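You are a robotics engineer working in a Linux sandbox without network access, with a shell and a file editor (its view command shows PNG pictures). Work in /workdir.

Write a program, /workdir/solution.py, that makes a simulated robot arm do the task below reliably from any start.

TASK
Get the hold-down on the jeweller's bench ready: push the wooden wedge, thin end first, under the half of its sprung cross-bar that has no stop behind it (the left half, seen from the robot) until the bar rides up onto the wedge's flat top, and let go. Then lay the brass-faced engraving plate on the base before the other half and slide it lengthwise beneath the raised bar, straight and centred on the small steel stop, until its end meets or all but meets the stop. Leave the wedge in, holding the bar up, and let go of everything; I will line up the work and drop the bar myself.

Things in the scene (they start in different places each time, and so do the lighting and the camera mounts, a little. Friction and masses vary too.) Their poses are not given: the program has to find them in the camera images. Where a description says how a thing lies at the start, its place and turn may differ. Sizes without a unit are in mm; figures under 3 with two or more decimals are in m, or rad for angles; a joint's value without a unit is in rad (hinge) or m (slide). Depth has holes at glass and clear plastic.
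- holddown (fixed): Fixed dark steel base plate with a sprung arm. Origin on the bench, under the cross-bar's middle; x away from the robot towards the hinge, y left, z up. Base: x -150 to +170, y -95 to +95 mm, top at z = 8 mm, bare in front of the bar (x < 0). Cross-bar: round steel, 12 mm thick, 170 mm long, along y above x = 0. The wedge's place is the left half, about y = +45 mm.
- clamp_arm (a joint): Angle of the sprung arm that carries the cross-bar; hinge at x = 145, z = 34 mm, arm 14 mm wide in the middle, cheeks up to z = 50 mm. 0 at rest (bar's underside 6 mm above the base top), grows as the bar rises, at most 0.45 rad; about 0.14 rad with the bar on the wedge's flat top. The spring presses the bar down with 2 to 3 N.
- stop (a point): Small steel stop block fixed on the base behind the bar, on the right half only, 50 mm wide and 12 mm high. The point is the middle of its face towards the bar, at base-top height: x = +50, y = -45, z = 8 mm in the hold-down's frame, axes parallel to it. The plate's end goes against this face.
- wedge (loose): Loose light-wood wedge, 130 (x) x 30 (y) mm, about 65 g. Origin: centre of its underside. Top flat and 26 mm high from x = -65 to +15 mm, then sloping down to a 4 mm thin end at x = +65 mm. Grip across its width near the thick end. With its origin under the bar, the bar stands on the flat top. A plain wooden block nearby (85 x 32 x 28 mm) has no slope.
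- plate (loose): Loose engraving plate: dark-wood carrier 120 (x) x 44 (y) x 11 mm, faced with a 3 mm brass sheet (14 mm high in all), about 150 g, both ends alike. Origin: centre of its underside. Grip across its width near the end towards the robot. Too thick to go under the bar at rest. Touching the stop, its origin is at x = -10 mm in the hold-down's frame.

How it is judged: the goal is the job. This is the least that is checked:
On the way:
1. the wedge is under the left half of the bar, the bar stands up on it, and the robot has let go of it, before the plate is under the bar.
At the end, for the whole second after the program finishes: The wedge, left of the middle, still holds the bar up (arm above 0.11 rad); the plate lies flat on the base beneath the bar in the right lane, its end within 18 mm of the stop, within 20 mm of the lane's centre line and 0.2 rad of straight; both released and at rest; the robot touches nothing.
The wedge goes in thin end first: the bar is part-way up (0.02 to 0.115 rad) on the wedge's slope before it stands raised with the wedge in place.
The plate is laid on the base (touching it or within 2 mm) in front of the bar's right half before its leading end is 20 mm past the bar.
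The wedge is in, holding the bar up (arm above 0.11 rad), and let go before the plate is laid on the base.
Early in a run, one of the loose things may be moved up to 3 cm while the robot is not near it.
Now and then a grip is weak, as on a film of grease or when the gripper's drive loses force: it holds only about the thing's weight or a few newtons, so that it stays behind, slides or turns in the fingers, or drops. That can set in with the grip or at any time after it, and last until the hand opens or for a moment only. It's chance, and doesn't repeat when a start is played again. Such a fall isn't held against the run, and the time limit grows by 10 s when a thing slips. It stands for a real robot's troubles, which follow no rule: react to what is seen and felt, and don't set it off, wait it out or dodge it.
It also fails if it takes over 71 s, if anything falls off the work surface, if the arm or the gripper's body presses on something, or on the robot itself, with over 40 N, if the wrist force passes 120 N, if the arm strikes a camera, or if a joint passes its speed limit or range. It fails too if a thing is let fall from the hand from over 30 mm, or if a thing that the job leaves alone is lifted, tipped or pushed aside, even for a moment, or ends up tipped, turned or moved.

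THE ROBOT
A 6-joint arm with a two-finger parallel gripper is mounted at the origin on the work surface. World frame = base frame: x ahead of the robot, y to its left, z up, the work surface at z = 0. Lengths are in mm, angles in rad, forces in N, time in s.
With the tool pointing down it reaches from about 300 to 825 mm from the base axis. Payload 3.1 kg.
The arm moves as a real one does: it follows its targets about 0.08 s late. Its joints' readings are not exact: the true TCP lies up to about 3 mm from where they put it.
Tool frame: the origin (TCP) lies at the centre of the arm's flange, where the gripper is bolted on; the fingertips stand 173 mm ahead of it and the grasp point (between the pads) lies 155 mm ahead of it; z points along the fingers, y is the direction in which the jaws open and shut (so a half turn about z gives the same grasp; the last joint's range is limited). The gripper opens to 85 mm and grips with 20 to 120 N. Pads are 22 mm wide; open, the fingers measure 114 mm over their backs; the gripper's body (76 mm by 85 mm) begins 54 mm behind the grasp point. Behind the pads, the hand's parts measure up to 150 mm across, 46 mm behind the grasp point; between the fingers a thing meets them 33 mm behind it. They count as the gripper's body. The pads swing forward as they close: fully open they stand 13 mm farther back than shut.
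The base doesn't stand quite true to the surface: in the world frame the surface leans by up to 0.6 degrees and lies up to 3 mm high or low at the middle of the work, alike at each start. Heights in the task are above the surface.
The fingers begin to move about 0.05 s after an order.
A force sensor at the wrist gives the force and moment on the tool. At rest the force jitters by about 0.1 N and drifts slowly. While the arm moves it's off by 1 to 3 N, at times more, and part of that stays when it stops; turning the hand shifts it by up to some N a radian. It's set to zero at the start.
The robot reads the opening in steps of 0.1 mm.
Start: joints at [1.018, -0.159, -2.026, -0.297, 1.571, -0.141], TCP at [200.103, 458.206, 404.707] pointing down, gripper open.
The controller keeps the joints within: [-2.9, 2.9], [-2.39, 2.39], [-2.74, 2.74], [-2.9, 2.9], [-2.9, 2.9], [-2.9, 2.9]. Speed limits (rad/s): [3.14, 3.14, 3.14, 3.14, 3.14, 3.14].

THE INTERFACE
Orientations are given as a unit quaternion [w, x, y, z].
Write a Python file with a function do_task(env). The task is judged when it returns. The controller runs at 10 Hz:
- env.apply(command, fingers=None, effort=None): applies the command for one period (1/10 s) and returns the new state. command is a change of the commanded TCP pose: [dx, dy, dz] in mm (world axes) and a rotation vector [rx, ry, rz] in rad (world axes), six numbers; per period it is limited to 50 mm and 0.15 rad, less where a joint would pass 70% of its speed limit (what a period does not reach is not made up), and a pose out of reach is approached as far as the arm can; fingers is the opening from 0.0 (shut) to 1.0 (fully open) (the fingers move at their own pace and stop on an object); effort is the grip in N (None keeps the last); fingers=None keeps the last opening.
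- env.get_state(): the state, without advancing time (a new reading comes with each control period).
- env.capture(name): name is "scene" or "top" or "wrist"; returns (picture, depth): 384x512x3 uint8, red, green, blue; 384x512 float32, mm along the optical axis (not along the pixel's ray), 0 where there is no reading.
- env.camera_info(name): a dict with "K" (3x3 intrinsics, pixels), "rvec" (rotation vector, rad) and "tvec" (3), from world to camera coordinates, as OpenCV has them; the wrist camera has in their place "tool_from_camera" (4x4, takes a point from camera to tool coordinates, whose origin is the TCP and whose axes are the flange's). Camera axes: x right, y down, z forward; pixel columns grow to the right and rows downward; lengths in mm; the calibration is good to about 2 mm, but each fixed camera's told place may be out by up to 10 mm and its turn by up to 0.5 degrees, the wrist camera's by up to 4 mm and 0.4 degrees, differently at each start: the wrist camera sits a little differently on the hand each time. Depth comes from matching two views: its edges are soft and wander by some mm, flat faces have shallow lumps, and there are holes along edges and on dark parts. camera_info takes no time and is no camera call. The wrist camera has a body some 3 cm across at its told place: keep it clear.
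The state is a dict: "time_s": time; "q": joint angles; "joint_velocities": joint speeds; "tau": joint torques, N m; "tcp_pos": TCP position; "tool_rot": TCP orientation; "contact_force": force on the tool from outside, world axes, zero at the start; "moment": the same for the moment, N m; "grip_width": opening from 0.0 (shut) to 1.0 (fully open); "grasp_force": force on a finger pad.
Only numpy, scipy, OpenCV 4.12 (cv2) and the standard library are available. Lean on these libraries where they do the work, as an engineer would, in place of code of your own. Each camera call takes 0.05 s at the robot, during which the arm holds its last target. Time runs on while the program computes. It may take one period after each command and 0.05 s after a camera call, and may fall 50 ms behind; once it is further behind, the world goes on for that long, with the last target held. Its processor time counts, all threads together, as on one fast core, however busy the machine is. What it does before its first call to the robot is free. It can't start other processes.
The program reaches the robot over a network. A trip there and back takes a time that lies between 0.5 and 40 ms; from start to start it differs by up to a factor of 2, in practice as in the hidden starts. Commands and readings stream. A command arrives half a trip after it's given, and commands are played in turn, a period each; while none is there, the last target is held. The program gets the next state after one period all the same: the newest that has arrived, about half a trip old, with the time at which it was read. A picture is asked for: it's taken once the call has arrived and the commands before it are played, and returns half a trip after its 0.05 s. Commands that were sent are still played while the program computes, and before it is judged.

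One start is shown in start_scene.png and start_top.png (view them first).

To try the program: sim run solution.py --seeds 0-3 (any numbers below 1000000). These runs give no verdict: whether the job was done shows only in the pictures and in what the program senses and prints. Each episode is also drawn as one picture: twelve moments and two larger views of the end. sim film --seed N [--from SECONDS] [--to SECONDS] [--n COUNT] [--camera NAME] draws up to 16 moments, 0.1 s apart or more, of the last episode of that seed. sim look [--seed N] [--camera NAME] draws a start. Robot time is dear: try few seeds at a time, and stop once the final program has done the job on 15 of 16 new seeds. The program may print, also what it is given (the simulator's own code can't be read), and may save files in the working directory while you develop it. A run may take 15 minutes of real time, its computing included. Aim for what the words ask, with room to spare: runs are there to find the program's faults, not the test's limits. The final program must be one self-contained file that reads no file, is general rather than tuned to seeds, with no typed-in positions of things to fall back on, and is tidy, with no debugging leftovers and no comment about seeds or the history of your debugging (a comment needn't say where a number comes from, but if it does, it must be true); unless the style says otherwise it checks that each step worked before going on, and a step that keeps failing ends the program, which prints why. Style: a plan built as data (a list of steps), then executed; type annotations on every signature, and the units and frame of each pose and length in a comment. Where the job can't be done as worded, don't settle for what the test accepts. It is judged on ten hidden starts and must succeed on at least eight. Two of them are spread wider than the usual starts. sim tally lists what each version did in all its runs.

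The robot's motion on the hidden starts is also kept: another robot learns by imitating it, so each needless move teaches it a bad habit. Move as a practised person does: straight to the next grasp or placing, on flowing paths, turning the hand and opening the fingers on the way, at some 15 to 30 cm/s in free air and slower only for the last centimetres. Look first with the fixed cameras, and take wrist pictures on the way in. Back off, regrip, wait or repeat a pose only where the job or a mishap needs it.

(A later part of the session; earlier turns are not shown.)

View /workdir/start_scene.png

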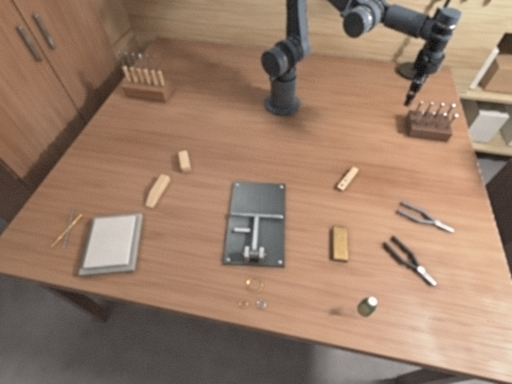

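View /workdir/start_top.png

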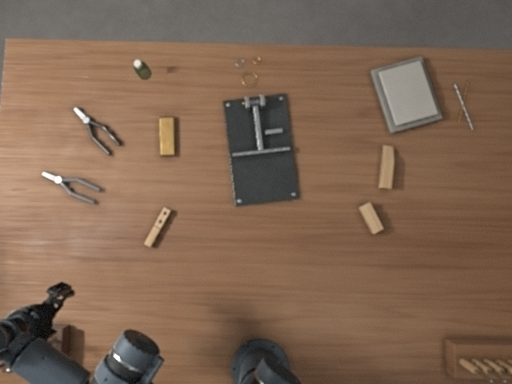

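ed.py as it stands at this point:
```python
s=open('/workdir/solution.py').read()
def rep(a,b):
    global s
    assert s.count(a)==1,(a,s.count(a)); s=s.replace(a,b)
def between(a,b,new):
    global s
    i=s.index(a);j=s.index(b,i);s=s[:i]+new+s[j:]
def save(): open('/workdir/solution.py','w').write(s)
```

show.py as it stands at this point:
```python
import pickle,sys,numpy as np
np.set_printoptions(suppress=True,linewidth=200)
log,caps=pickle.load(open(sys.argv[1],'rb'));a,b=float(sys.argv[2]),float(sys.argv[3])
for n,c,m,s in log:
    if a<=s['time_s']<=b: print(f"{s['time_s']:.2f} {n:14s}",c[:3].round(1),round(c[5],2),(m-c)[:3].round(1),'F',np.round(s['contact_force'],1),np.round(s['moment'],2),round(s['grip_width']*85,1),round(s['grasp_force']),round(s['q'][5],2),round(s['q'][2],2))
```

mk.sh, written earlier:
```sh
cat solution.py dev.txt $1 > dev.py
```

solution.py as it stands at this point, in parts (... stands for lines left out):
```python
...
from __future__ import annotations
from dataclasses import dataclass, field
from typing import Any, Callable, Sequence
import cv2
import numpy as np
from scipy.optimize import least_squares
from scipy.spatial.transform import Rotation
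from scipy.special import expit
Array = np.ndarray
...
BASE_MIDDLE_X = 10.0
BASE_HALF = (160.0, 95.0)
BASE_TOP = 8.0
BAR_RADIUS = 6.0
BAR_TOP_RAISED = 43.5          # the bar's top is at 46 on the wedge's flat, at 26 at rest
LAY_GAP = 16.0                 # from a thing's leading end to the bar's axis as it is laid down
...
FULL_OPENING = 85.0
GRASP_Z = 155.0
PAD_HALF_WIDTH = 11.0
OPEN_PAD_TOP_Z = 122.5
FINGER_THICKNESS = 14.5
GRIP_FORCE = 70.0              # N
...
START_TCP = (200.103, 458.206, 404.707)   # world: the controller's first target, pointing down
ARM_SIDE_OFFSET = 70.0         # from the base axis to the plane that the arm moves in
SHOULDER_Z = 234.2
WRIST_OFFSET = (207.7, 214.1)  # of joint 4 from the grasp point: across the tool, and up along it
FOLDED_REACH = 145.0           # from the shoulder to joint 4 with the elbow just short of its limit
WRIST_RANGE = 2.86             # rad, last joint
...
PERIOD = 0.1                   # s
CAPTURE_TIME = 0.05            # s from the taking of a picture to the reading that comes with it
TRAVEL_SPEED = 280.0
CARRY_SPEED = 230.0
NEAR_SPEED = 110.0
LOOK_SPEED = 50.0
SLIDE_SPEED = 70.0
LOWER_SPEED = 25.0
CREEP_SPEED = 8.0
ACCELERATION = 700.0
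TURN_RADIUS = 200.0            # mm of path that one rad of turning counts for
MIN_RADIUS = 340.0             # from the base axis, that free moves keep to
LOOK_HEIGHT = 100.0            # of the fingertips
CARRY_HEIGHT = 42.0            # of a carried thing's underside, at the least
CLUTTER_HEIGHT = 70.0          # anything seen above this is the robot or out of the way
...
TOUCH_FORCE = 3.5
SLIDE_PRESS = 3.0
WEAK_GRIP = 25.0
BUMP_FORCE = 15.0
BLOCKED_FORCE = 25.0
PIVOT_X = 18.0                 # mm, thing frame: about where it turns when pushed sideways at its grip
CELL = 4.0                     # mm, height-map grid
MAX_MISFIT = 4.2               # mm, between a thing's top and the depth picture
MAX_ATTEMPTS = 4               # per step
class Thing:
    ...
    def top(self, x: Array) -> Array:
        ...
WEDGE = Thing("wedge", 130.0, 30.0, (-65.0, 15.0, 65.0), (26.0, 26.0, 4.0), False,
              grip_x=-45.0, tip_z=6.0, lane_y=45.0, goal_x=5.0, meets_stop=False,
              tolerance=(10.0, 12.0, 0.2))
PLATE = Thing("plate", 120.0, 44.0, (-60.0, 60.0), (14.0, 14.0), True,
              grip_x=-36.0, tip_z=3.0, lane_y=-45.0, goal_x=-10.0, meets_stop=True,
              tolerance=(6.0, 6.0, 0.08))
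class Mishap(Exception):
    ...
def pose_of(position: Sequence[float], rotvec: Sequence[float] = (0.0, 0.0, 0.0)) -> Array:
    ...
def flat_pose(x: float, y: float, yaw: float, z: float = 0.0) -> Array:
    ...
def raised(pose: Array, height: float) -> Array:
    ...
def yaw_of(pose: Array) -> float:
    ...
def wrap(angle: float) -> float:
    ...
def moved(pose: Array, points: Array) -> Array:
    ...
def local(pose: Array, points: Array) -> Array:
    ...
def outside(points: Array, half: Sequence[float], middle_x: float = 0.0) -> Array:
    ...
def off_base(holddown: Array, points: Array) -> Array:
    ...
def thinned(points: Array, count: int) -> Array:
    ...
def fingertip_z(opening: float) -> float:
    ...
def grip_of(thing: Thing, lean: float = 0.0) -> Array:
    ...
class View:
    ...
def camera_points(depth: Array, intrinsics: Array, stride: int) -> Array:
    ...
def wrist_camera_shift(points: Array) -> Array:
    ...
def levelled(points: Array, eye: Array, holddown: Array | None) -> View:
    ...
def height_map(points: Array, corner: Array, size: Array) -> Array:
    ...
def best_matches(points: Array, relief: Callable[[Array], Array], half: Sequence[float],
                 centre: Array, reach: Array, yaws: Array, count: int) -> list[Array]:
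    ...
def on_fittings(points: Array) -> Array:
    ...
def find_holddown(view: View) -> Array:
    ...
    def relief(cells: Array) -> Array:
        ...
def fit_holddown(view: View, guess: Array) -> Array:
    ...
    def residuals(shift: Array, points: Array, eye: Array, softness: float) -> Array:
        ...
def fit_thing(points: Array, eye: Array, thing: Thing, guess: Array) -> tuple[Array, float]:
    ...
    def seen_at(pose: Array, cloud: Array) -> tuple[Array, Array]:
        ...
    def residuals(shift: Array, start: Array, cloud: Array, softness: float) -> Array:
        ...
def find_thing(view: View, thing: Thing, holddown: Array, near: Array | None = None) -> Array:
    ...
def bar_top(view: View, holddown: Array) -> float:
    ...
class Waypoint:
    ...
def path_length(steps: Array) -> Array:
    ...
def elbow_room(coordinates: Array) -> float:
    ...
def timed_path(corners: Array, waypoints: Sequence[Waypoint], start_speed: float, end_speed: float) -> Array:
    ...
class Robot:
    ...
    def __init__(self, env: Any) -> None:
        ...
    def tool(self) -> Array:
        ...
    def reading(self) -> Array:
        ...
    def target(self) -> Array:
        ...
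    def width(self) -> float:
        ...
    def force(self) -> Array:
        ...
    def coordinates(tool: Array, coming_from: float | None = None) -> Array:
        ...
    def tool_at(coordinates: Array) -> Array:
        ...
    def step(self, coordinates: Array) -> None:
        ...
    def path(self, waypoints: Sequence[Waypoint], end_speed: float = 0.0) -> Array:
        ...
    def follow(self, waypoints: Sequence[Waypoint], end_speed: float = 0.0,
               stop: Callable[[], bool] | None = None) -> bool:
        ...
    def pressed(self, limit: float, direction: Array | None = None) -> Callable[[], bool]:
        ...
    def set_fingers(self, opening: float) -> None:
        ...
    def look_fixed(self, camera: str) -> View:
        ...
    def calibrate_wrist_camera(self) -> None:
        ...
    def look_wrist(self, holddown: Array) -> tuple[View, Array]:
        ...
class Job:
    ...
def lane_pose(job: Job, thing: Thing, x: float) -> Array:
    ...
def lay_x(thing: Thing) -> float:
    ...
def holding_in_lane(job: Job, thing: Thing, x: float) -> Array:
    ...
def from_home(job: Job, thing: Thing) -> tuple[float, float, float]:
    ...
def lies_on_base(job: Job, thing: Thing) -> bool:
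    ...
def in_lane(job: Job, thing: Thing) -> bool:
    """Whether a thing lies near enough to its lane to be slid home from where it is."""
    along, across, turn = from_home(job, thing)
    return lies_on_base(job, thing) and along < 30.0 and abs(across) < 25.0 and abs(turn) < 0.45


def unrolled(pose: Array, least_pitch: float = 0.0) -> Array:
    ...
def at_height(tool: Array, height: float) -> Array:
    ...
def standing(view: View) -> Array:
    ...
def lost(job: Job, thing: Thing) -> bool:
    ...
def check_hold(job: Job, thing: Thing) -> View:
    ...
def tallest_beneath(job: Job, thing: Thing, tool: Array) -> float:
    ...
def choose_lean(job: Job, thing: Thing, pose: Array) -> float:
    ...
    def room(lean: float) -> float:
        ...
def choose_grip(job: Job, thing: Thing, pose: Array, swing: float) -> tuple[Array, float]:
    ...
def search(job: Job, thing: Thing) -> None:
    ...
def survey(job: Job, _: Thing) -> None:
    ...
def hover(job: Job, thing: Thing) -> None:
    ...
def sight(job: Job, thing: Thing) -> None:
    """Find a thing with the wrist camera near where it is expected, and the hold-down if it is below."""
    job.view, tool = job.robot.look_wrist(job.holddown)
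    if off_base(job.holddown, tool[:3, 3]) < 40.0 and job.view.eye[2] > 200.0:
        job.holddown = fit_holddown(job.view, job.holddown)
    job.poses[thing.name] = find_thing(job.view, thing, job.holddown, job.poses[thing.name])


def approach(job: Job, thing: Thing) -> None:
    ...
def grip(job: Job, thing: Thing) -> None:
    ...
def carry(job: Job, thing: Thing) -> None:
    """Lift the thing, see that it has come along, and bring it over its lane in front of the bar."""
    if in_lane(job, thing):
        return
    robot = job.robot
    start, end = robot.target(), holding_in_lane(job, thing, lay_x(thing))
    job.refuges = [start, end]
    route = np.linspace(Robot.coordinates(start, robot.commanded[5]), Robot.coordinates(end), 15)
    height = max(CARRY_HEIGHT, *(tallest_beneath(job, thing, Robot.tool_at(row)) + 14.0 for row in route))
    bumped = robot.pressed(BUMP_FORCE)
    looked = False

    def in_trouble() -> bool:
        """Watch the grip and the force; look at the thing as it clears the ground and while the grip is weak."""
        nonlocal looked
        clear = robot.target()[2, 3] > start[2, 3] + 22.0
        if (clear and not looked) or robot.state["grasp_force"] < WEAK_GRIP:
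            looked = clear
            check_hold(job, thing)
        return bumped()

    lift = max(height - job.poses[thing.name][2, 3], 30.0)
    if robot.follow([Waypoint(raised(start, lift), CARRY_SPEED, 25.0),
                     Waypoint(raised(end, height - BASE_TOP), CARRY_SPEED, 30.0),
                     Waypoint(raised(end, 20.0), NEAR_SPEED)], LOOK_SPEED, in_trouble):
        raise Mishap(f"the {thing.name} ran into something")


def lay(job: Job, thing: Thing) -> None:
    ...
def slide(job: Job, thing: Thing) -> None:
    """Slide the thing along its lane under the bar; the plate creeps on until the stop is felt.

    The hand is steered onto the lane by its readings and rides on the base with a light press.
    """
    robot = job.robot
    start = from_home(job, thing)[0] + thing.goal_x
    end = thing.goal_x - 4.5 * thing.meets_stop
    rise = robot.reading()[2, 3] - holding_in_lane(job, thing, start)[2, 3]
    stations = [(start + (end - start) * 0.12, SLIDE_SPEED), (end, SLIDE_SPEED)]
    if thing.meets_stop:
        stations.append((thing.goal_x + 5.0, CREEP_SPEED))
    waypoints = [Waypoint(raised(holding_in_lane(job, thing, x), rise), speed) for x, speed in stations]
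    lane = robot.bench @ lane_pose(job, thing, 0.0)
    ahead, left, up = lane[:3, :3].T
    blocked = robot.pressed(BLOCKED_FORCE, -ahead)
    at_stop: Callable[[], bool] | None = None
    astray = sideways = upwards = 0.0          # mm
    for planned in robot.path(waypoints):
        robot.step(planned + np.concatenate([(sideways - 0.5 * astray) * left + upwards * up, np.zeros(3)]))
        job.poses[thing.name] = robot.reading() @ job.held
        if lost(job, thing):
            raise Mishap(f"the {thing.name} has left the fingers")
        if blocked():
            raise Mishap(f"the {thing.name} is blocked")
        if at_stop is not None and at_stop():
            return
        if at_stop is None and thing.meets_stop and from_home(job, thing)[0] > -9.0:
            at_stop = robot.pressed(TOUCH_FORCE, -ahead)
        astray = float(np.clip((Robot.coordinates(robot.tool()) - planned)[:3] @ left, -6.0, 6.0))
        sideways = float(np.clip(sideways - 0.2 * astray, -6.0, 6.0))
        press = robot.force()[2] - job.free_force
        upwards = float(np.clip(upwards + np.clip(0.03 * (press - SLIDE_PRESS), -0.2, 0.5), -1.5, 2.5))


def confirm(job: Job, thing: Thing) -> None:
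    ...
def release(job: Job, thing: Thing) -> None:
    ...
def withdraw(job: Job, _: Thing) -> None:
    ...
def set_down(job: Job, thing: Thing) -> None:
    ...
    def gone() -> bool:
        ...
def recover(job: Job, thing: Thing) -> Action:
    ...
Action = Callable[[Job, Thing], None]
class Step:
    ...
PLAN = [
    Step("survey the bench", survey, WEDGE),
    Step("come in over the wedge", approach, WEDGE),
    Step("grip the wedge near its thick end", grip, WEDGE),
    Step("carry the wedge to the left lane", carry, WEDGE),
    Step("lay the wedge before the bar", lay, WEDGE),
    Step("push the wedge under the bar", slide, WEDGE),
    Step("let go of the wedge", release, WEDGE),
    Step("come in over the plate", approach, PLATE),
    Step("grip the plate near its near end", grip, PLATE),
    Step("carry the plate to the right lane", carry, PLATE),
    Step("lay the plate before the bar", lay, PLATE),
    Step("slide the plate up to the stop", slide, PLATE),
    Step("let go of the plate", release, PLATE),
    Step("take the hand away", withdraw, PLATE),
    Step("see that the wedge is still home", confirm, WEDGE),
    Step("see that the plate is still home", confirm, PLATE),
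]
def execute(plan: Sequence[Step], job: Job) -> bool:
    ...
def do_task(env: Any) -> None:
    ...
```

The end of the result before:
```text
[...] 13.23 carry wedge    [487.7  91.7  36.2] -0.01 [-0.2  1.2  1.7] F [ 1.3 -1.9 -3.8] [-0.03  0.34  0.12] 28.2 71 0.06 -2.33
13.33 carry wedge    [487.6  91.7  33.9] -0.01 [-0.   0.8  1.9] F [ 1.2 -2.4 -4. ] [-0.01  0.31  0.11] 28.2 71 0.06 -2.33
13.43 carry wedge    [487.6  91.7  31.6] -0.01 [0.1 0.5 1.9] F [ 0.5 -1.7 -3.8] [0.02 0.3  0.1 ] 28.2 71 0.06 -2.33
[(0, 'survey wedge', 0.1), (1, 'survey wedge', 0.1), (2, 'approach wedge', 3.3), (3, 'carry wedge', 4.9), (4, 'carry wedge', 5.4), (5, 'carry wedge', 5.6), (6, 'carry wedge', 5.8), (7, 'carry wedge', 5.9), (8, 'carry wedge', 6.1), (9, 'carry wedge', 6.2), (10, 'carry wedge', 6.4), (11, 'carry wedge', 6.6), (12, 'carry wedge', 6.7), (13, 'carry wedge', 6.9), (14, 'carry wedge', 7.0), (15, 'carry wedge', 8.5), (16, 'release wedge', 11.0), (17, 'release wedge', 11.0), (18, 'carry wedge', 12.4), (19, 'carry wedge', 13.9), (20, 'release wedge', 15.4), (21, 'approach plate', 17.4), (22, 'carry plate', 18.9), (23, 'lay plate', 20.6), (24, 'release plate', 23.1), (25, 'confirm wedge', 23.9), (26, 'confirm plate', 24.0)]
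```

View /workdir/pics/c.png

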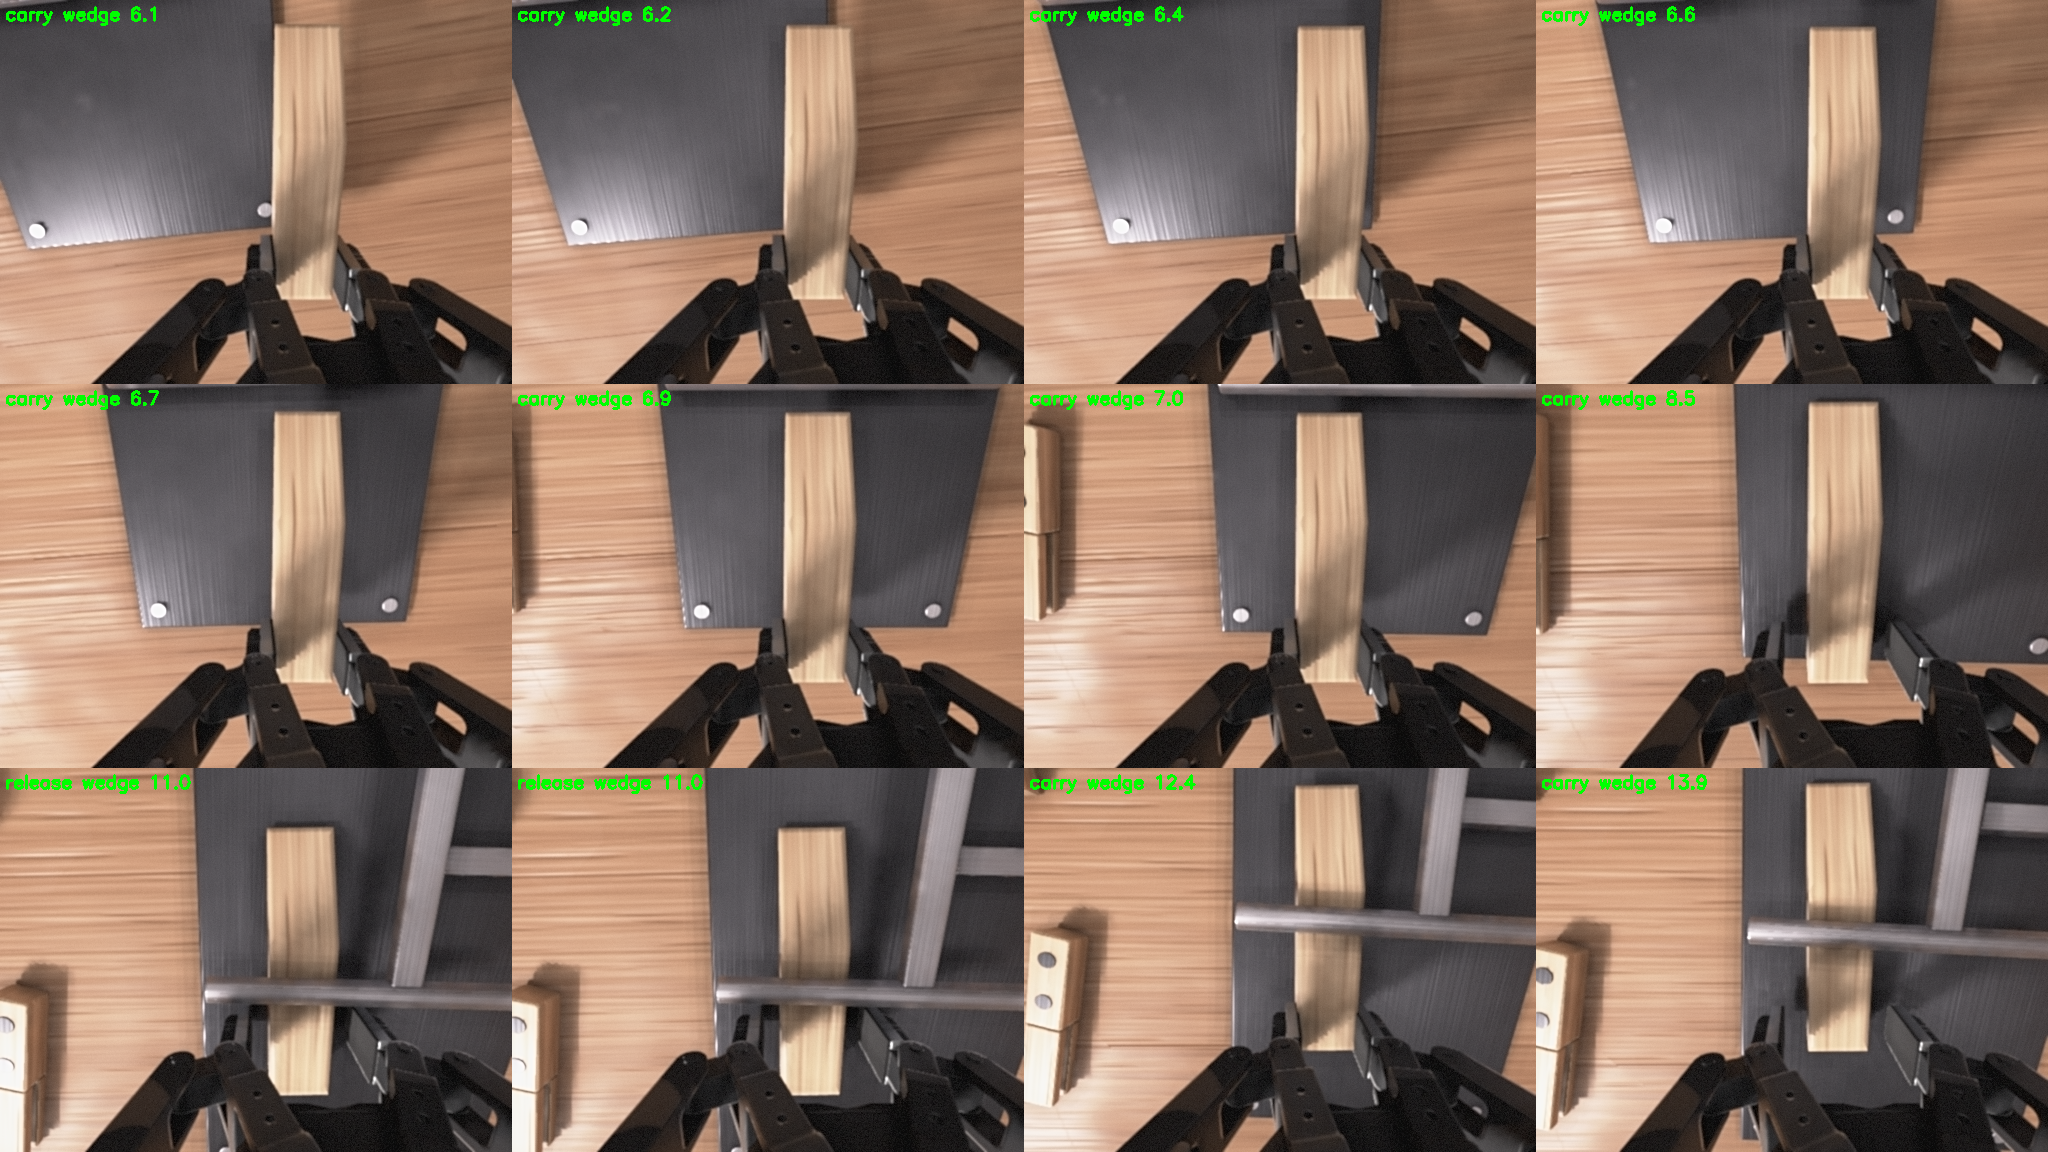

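```bash
cd /workdir; python3 - <<'E'
from ed import *
between('        """Watch the grip and the force; look',"    lift = max(",'''        """Watch the grip and the force, and look at the thing once as it clears the ground."""
        nonlocal looked
        if robot.state["grasp_force"] < WEAK_GRIP:
            raise Mishap(f"the grip on the {thing.name} has given way")
        if not looked and robot.target()[2, 3] > start[2, 3] + 22.0:
            looked = True
            check_hold(job, thing)
        return bumped()

''')
rep("    bumped = robot.pressed(BUMP_FORCE)\n","    bumped = robot.pressed(BLOCKED_FORCE)\n")
rep('''    if off_base(job.holddown, tool[:3, 3]) < 40.0 and job.view.eye[2] > 200.0:
''','''    eye = local(job.holddown, job.view.eye)
    front_edge_in_view = eye[0] + BASE_HALF[0] - BASE_MIDDLE_X < 0.9 * eye[2]
    if off_base(job.holddown, tool[:3, 3]) < 30.0 and front_edge_in_view and tool[:3, 0] @ job.holddown[:3, 0] > 0.8:
''')
rep('''    return lies_on_base(job, thing) and along < 30.0 and abs(across) < 25.0 and abs(turn) < 0.45''',
'''    under_bar = along + thing.goal_x + thing.length / 2.0 > 0.0 and job.poses[thing.name][2, 3] < BASE_TOP + 6.0
    return (under_bar or lies_on_base(job, thing)) and along < 30.0 and abs(across) < 25.0 and abs(turn) < 0.45''')
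rep("rise = robot.reading()[2, 3] - holding_in_lane(job, thing, start)[2, 3]","rise = float(np.clip(robot.reading()[2, 3] - holding_in_lane(job, thing, start)[2, 3], -3.0, 4.0))")
save()
E
python3 - <<'E'
import pickle,glob,numpy as np,itertools
for f in sorted(glob.glob('/workdir/logs/*')):
    log,_=pickle.load(open(f,'rb'));o=[];prev=None
    for k,g in itertools.groupby(log,key=lambda l:l[0]):
        g=list(g);F=np.array([l[3]['contact_force'] for l in g])
        if k.split()[0]=='grip': F=F[:-4]
        if k.split()[0] in('grip','carry','approach','slide') and prev is not None and len(F): o.append(f"{k[:3]}{np.linalg.norm(F-prev,axis=1).max():.0f}")
        prev=g[-1][3]['contact_force']
    print(f[14:],' '.join(o), 'q3',round(min(l[3]['q'][2] for l in log),2),'q6',round(max(abs(l[3]['q'][5]) for l in log),2),'q2',round(min(l[3]['q'][1] for l in log),2))
E
sh mk.sh inj.txt
t(){ echo "$2" > scen.txt; echo "== $2"; sim run dev.py --seeds $1-$1 | grep -v "hold \[\|survey\|lay [wp].*: at\|confirm [wp].*: at\|1 run"; }
t 6 "('carry wedge',14,29.8,99)"; t 2 "('slide plate',2,45,99)"; t 5 "('carry wedge',13,34,3)"; t 7 "('carry plate',17,48,3)"; t 9 "('slide wedge',8,31,99)"
```

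```text
462_-74.pkl gri4 car4 sli5 app13 gri5 car8 sli20 q3 -2.63 q6 2.02 q2 -0.22
506_47.pkl gri4 car8 sli5 app2 gri3 car10 sli29 q3 -2.62 q6 1.14 q2 -0.18
506_50.pkl gri4 car3 sli13 app2 gri2 car10 app3 gri2 car10 sli12 q3 -2.67 q6 0.88 q2 -0.32
517_149.pkl gri2 car4 sli11 app12 gri2 car11 sli15 q3 -2.54 q6 1.8 q2 -0.31
537_48.pkl gri3 car21 gri1 sli8 gri2 car11 gri2 sli1 app3 gri3 car8 sli11 q3 -2.61 q6 0.67 q2 -0.62
540_-40.pkl gri4 car4 sli14 app4 gri4 car11 sli6 q3 -2.65 q6 2.38 q2 -0.28
541_124.pkl gri4 car11 sli12 app2 gri2 sli10 app3 gri2 car10 sli15 q3 -2.51 q6 1.32 q2 -0.24
541_40.pkl gri3 car5 sli15 app6 gri4 car9 sli11 q3 -2.57 q6 1.56 q2 -0.41
543_65.pkl gri2 car4 app2 gri2 car7 sli4 app3 gri4 car10 sli12 q3 -2.51 q6 1.3 q2 -0.16
556_36.pkl gri3 car8 sli13 app3 gri3 car9 sli7 q3 -2.49 q6 2.86 q2 -0.16
556_44.pkl gri4 car6 sli5 app13 gri3 car17 app2 gri2 car10 sli13 q3 -2.5 q6 2.86 q2 -0.71
557_44.pkl gri3 car7 sli5 app9 gri3 car11 sli14 q3 -2.5 q6 2.86 q2 -0.71
561_-19.pkl gri2 car11 sli13 app3 gri2 car10 sli14 q3 -2.53 q6 1.37 q2 -0.71
574_101.pkl gri4 car6 sli12 app3 gri4 car10 sli14 q3 -2.41 q6 1.79 q2 -0.42
610_76.pkl gri3 car9 sli12 app3 gri2 car5 sli18 q3 -2.52 q6 0.72 q2 -0.71
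== ('carry wedge',14,29.8,99)
seed 6: ran (22.74 s, 0.42 s of it while the program computed)
  peaks (forces smoothed over 0.04 s; joint_speed as a share of its limit): {'wrist_N': 21.8, 'joint_speed': 0.27}
  printed:
    3.3 approach wedge: at [ 401.46 -211.37    0.36] -0.3 home [-129.26 -307.7    -0.26] hd [535.77  46.34] -0.039 bar 9.1
       inject at 5.975
    6.1 s: could not carry the wedge to the left lane: the grip on the wedge has given way
    10.8 s: could not let go of the wedge: the wedge is -14 mm along, +0 mm across and +0.02 rad from its place
    11.0 release wedge: at [535.25  92.26  10.35] -0.05 home [-10.14   0.69   0.01] hd [537.33  46.33] -0.067 bar 45.2
    12.8 release wedge: at [545.95  90.7    8.3 ] -0.06 home [ 0.63 -0.15  0.01] hd [537.33  46.33] -0.067 bar 45.2
    14.7 approach plate: at [ 626.1  -180.7    -0.04] 0.25 home [ 113.76 -175.58    0.32] hd [537.33  46.33] -0.067 bar 44.8
    20.5 release plate: at [527.5    3.36   7.97] -0.07 home [ 2.31  0.4  -0.  ] hd [538.1   47.36] -0.066 bar 45.4
    RESULT True plate [ 1.64 -0.56 -0.  ]
    /workdir/logs/537_48.pkl min grasp force 0.0
seed 6 drawn, picture: /workdir/pics/film_33_6.png
== ('slide plate',2,45,99)
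seed 2: ran (24.47 s, 0.32 s of it while the program computed)
  peaks (forces smoothed over 0.04 s; joint_speed as a share of its limit): {'wrist_N': 22.27, 'joint_speed': 0.4}
  printed:
    3.4 approach wedge: at [ 453.98 -195.42    0.24] 0.73 home [ -92.12 -242.41    0.89] hd [572.03 -14.8 ] -0.163 bar 0.0
    9.0 release wedge: at [572.74  23.15   8.22] -0.19 home [-0.7   0.49 -0.  ] hd [560.14 -20.77] -0.185 bar 45.1
    10.5 approach plate: at [571.35 215.89  -0.12] -0.77 home [-22.54 279.68  -0.59] hd [560.14 -20.77] -0.185 bar 44.8
       inject at 14.7917
    17.1 s: could not let go of the plate: the plate is -40 mm along, +1 mm across and -0.03 rad from its place
    17.1 release plate: at [506.88 -54.73   7.97] -0.21 home [-37.88   0.98  -0.03] hd [561.9  -20.04] -0.181 bar 45.1
    20.4 s: could not let go of the plate: the plate is -10 mm along, +0 mm across and -0.01 rad from its place
    20.4 release plate: at [534.22 -60.23   7.81] -0.2 home [-10.     0.49  -0.02] hd [561.9  -20.04] -0.181 bar 45.2
    22.3 release plate: at [546.28 -63.52   7.91] -0.19 home [ 2.45 -0.57 -0.01] hd [561.9  -20.04] -0.181 bar 45.3
    RESULT True plate [ 0.37 -1.69 -0.  ]
    /workdir/logs/561_-19.pkl min grasp force 0.0
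seed 2 drawn, picture: /workdir/pics/film_34_2.png
== ('carry wedge',13,34,3)
seed 5: ran (27.73 s, 0.42 s of it while the program computed)
  peaks (forces smoothed over 0.04 s; joint_speed as a share of its limit): {'wrist_N': 20.74, 'joint_speed': 0.27}
  printed:
    3.9 approach wedge: at [ 648.25 -309.39    0.37] -2.27 home [ 102.3  -449.81   -2.18] hd [575.53 103.04] -0.085 bar 0.0
    5.3 s: could not carry the wedge to the left lane: the grip on the wedge has given way
       inject at 7.325
    7.4 s: could not carry the wedge to the left lane: the grip on the wedge has given way
    9.0 approach wedge: at [ 648.5  -305.      0.34] -2.22 home [ 102.19 -445.41   -2.13] hd [575.53 103.04] -0.085 bar 0.0
    13.2 s: could not lay the wedge before the bar: the wedge has slipped in the fingers
    17.0 release wedge: at [583.53 142.78   8.4 ] -0.1 home [ 0.24 -1.11  0.01] hd [573.78  99.67] -0.103 bar 45.1
    19.4 approach plate: at [ 473.45 -323.38   -0.04] -0.4 home [ -46.13 -386.15   -0.29] hd [573.78  99.67] -0.103 bar 0.0
    25.4 release plate: at [562.81  56.83   7.94] -0.11 home [ 1.9   0.45 -0.01] hd [575.37 100.34] -0.101 bar 45.4
    RESULT True plate [ 1.51 -0.88 -0.  ]
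    /workdir/logs/575_101.pkl min grasp force 0.0
seed 5 drawn, picture: /workdir/pics/film_35_5.png
== ('carry plate',17,48,3)
seed 7: ran (23.99 s, 0.38 s of it while the program computed)
  peaks (forces smoothed over 0.04 s; joint_speed as a share of its limit): {'wrist_N': 22.53, 'joint_speed': 0.42}
  printed:
    2.1 approach wedge: at [457.45 229.54   0.25] -0.74 home [-72.43 132.02  -0.65] hd [508.09  47.  ] -0.093 bar 0.0
    6.9 release wedge: at [517.16  88.18   8.25] -0.12 home [-0.17 -1.3   0.01] hd [506.84  45.44] -0.127 bar 45.2
    8.7 approach plate: at [563.36 357.86  -0.06] -0.13 home [ 26.5  362.06   0.  ] hd [506.84  45.44] -0.127 bar 0.0
       inject at 11.6083
    11.7 s: could not carry the plate to the right lane: the grip on the plate has given way
    13.1 approach plate: at [357.53  79.98   7.93] 0.18 home [-142.34   60.06    0.3 ] hd [506.91  46.52] -0.122 bar 45.7
    14.9 s: could not carry the plate to the right lane: the grip on the plate has given way
    16.6 approach plate: at [351.69  83.99   7.08] 0.21 home [-149.08   65.02    0.33] hd [507.18  44.89] -0.121 bar 0.0
    21.8 release plate: at [495.2    3.31   7.96] -0.12 home [ 3.2  -0.53 -0.01] hd [507.12  47.78] -0.114 bar 44.9
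    RESULT True plate [ 1.27 -0.97 -0.01]
    /workdir/logs/507_47.pkl min grasp force 0.0
seed 7 drawn, picture: /workdir/pics/film_36_7.png
== ('slide wedge',8,31,99)
seed 9: ran (22.11 s, 0.27 s of it while the program computed)
  peaks (forces smoothed over 0.04 s; joint_speed as a share of its limit): {'wrist_N': 25.78, 'joint_speed': 0.31}
  printed:
    3.3 approach wedge: at [ 522.47 -141.04    0.63] -1.86 home [ -55.37 -227.88   -1.97] hd [552.92  46.19] 0.108 bar 8.8
       inject at 8.4083
    9.3 s: could not let go of the wedge: the wedge is -38 mm along, -0 mm across and -0.01 rad from its place
    9.3 release wedge: at [496.33  79.69   9.39] 0.08 home [-45.58   0.16  -0.01] hd [540.83  38.39] 0.091 bar 38.9
    11.8 release wedge: at [549.14  82.58   8.57] 0.1 home [ 7.28 -1.74  0.01] hd [540.83  38.39] 0.091 bar 45.4
    14.1 approach plate: at [ 336.79 -316.77   -0.09] -0.4 home [-225.35 -290.23   -0.49] hd [540.83  38.39] 0.091 bar 0.0
    19.8 release plate: at [538.21  -6.26   8.01] 0.09 home [1.85 0.03 0.  ] hd [542.1   39.28] 0.094 bar 45.5
    RESULT True plate [ 0.85 -1.04 -0.  ]
    /workdir/logs/541_40.pkl min grasp force 0.0
seed 9 drawn, picture: /workdir/pics/film_37_9.png
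```

```bash
cd /workdir; cat > replay.py <<'E'
import pickle,sys,numpy as np,cv2
from solution import *
import solution
np.set_printoptions(precision=2,suppress=True,linewidth=200)
class Env:
    def __init__(s,c): s.c=c
    def get_state(s): return s.c[4]
    def camera_info(s,n): return s.c[3]
    def capture(s,n): return s.c[2]
def views(f):
    log,caps=pickle.load(open(f,'rb'))
    r=Robot(Env(caps[0]));r.calibrate_wrist_camera();sh=r.camera_shift
    hd=find_holddown(Robot(Env(caps[1])).look_fixed('top'))
    def V(c):
        r=Robot(Env(c));r.camera_shift=sh;return r.look_wrist(hd)
    c=[c for c in caps if c[1].startswith('confirm')][-1]; hd=fit_holddown(V(c)[0],hd)
    return hd,[(c,*V(c)) for c in caps[2:] if c[0]=='wrist']
if __name__=='__main__':
    ims=[]
    for f,t in (('537_48',10.8),('561_-19',17.1),('561_-19',20.4),('541_40',9.3)):
        hd,vs=views(f'logs/{f}.pkl');c,v,tool=min(vs,key=lambda a:abs(a[0][4]['time_s']-t))
        th=WEDGE if 'wedge' in c[1] else PLATE
        ft=solution.fit_thing
        def g(*a):
            r=ft(*a);print('  ',local(hd,a[3][:3,3]),'->',local(hd,r[0][:3,3]),r[0][2,:2],r[1]);return r
        solution.fit_thing=g
        p=find_thing(v,th,hd,hd@pose_of((-20,th.lane_y,8)));solution.fit_thing=ft
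        print(f,t,'tool',local(hd,tool[:3,3]))
        q=local(hd,v.points);q=q[(abs(q[:,1]-th.lane_y)<10)]
        o=np.zeros((384,1100,3),np.uint8)
        for a in q: cv2.circle(o,(int(650+a[0]*4),int(350-a[2]*4)),1,(255,255,255),-1)
        e=moved(np.linalg.inv(hd)@p,np.array([[-th.length/2,0,0],*[[x,0,z] for x,z in zip(th.profile_x,th.profile_z)],[th.length/2,0,0]]))
        cv2.polylines(o,[np.c_[650+e[:,0]*4,350-e[:,2]*4].astype(np.int32)],True,(0,0,255))
        ims.append(np.hstack([o,c[2][0][:,:,::-1]]))
    cv2.imwrite('pics/a.png',np.vstack(ims))
E
python3 replay.py; python3 show.py logs/561_-19.pkl 17 20.5 | cut -c1-130
```

View /workdir/pics/a.png

```text
   [ 2.35 40.45  8.  ] -> [ 4.37 42.41  8.61] [ 0.01 -0.02] 0.6506423501877155
537_48 10.8 tool [-26.27  39.02 184.81]
   [-58.46 -46.09   8.  ] -> [-48.99 -44.75   7.92] [0.01 0.  ] 0.8397020989059036
561_-19 17.1 tool [-38.21 -45.08 181.68]
   [-17.67 -46.6    8.  ] -> [-19.45 -45.2    7.8 ] [0. 0.] 1.352514165469527
561_-19 20.4 tool [-40.53 -45.4  183.91]
   [-22.18  43.2    8.  ] -> [-34.45  43.7    8.6 ] [ 0.01 -0.04] 0.6932012572222696
541_40 9.3 tool [-38.22  45.22 188.17]
17.22 grip plate     [514.3 -56.1  25.5] -0.21 [ 2.9 -0.4 -1.5] F [-1.2 -0.6  0. ] [ 0.01 -0.01 -0.02] 69.5 0 -0.03 -2.22
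17.32 grip plate     [506.  -54.2  29.7] -0.21 [ 7.8 -1.5 -4. ] F [-0.2 -0.1  0.4] [-0.01 -0.03 -0.01] 70.0 0 -0.03 -2.23
17.42 grip plate     [492.4 -51.2  36.5] -0.21 [11.5 -2.2 -6.1] F [-0.7 -0.3 -0.4] [-0.01 -0.03 -0.01] 70.0 0 -0.03 -2.26
17.52 grip plate     [480.5 -48.5  40.6] -0.21 [11.4 -1.8 -3.6] F [-0.9 -0.4  0.3] [ 0.    0.01 -0.  ] 70.0 0 -0.03 -2.3
17.62 grip plate     [473.6 -47.1  36.3] -0.21 [ 7.6 -0.3  2.9] F [-0.2 -1.   2.3] [ 0.01 -0.03 -0.01] 70.0 0 -0.03 -2.34
17.72 grip plate     [471.9 -46.9  27.3] -0.21 [2.7 1.2 7.4] F [-1.7 -0.8  0.6] [ 0.03  0.05 -0.  ] 70.0 0 -0.03 -2.36
17.82 grip plate     [471.9 -47.   24.1] -0.21 [1.  1.5 4.4] F [-1.2 -0.5 -0.7] [ 0.01  0.03 -0.01] 70.0 0 -0.03 -2.36
17.92 grip plate     [471.9 -47.   24.1] -0.21 [0.8 1.3 1.5] F [-1.2 -0.8 -0.3] [ 0.02 -0.01 -0.02] 65.4 0 -0.03 -2.37
18.02 grip plate     [471.9 -47.   24.1] -0.21 [0.7 0.8 1. ] F [-1.2 -0.9  0.3] [ 0.01 -0.01 -0.02] 50.9 0 -0.03 -2.37
18.12 grip plate     [471.9 -47.   24.1] -0.21 [1.3 0.3 1.5] F [-0.1  0.4  8.9] [ 0.04  0.07 -0.01] 41.6 73 -0.03 -2.37
18.22 grip plate     [471.9 -47.   24.1] -0.21 [1.2 0.1 1.5] F [-2.3  0.5  7.1] [ 0.09  0.29 -0.02] 41.6 73 -0.03 -2.37
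18.32 slide plate    [474.2 -48.6  25. ] -0.19 [-1.   1.6  0.5] F [-1.3  0.6  9. ] [ 0.07  0.17 -0.07] 41.6 73 -0.04 -2.37
18.42 slide plate    [479.3 -51.3  25.8] -0.18 [-4.5  3.3 -0.2] F [-3.4  0.3  8.4] [ 0.05  0.41 -0.04] 41.6 73 -0.05 -2.36
18.52 slide plate    [486.  -52.8  25.9] -0.18 [-6.5  2.9 -0.3] F [-2.   0.8  5.3] [ 0.05  0.31 -0.03] 41.6 73 -0.06 -2.34
18.62 slide plate    [492.9 -53.6  25.9] -0.18 [-6.9  1.9 -0.3] F [-3.  -0.3  6.2] [ 0.02  0.27 -0.02] 41.6 73 -0.06 -2.32
18.72 slide plate    [499.7 -54.5  26. ] -0.18 [-7.   1.2 -0.4] F [-2.1  0.1  6.3] [ 0.04  0.28 -0.01] 41.6 73 -0.06 -2.3
18.82 slide plate    [504.8 -55.1  26.1] -0.18 [-5.8  0.2 -0.4] F [-2.   0.2  6.2] [ 0.03  0.28 -0.02] 41.6 73 -0.06 -2.28
18.92 slide plate    [506.  -54.9  26.2] -0.18 [-3.  -1.1 -0.5] F [-2.1 -0.1  5.4] [ 0.02  0.22 -0.02] 41.6 73 -0.06 -2.27
19.02 slide plate    [506.8 -54.6  26.3] -0.18 [-2.6 -1.6 -0.6] F [-2.4 -0.2  5.1] [ 0.01  0.25 -0.01] 41.6 73 -0.06 -2.26
19.12 slide plate    [507.6 -54.5  26.4] -0.18 [-2.6 -1.7 -0.7] F [-2.4 -0.6  5.4] [-0.04  0.25 -0.03] 41.6 73 -0.06 -2.26
19.22 slide plate    [508.4 -54.5  26.4] -0.18 [-2.7 -1.7 -0.8] F [-2.4 -0.5  4.8] [-0.04  0.23 -0.02] 41.6 73 -0.06 -2.26
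19.32 slide plate    [509.2 -54.5  26.5] -0.18 [-2.6 -1.5 -0.8] F [-2.2 -0.5  4.6] [-0.06  0.19 -0.02] 41.6 72 -0.06 -2.25
19.42 slide plate    [510.  -54.6  26.6] -0.18 [-2.2 -1.3 -0.9] F [-1.9 -0.7  2.5] [-0.08  0.12 -0.01] 41.6 72 -0.06 -2.25
19.52 slide plate    [510.8 -54.8  26.6] -0.18 [-1.9 -1.  -0.9] F [-1.5 -1.   1.2] [-0.1   0.06 -0.03] 41.6 72 -0.06 -2.25
19.62 slide plate    [511.5 -55.1  26.5] -0.18 [-1.6 -0.3 -0.8] F [-1.7 -0.9  0.2] [-0.04  0.03 -0.02] 41.6 72 -0.06 -2.24
19.72 slide plate    [512.2 -55.6  26.5] -0.18 [-1.4  0.3 -0.7] F [-1.4 -0.9 -0.4] [-0.   -0.01 -0.03] 41.6 72 -0.06 -2.24
19.82 slide plate    [512.9 -56.   26.4] -0.18 [-1.1  0.4 -0.6] F [-1.1 -0.7 -0.8] [-0.   -0.01 -0.01] 41.6 72 -0.06 -2.24
19.92 slide plate    [513.3 -56.2  26.3] -0.18 [-0.7  0.4 -0.4] F [-1.4 -0.5 -1.2] [ 0.01 -0.   -0.01] 41.6 72 -0.06 -2.23
20.02 slide plate    [513.8 -56.3  26.2] -0.18 [-0.6  0.4 -0.2] F [-1.3 -0.7 -1.2] [ 0.01  0.01 -0.01] 41.6 72 -0.06 -2.23
20.12 release plate  [513.8 -56.3  26.2] -0.18 [-0.2  0.3 -0.2] F [-1.2 -0.6 -0.4] [0.   0.01 0.01] 46.2 0 -0.06 -2.23
20.22 release plate  [513.8 -56.3  26.2] -0.18 [0.2 0.2 0.1] F [-1.3 -0.6 -0.2] [ 0.02 -0.01 -0.01] 60.7 0 -0.06 -2.23
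20.32 release plate  [513.8 -56.3  26.2] -0.18 [0.2 0.3 0.1] F [-1.1 -0.6 -0.1] [ 0.02 -0.02 -0.02] 66.0 0 -0.06 -2.23
```

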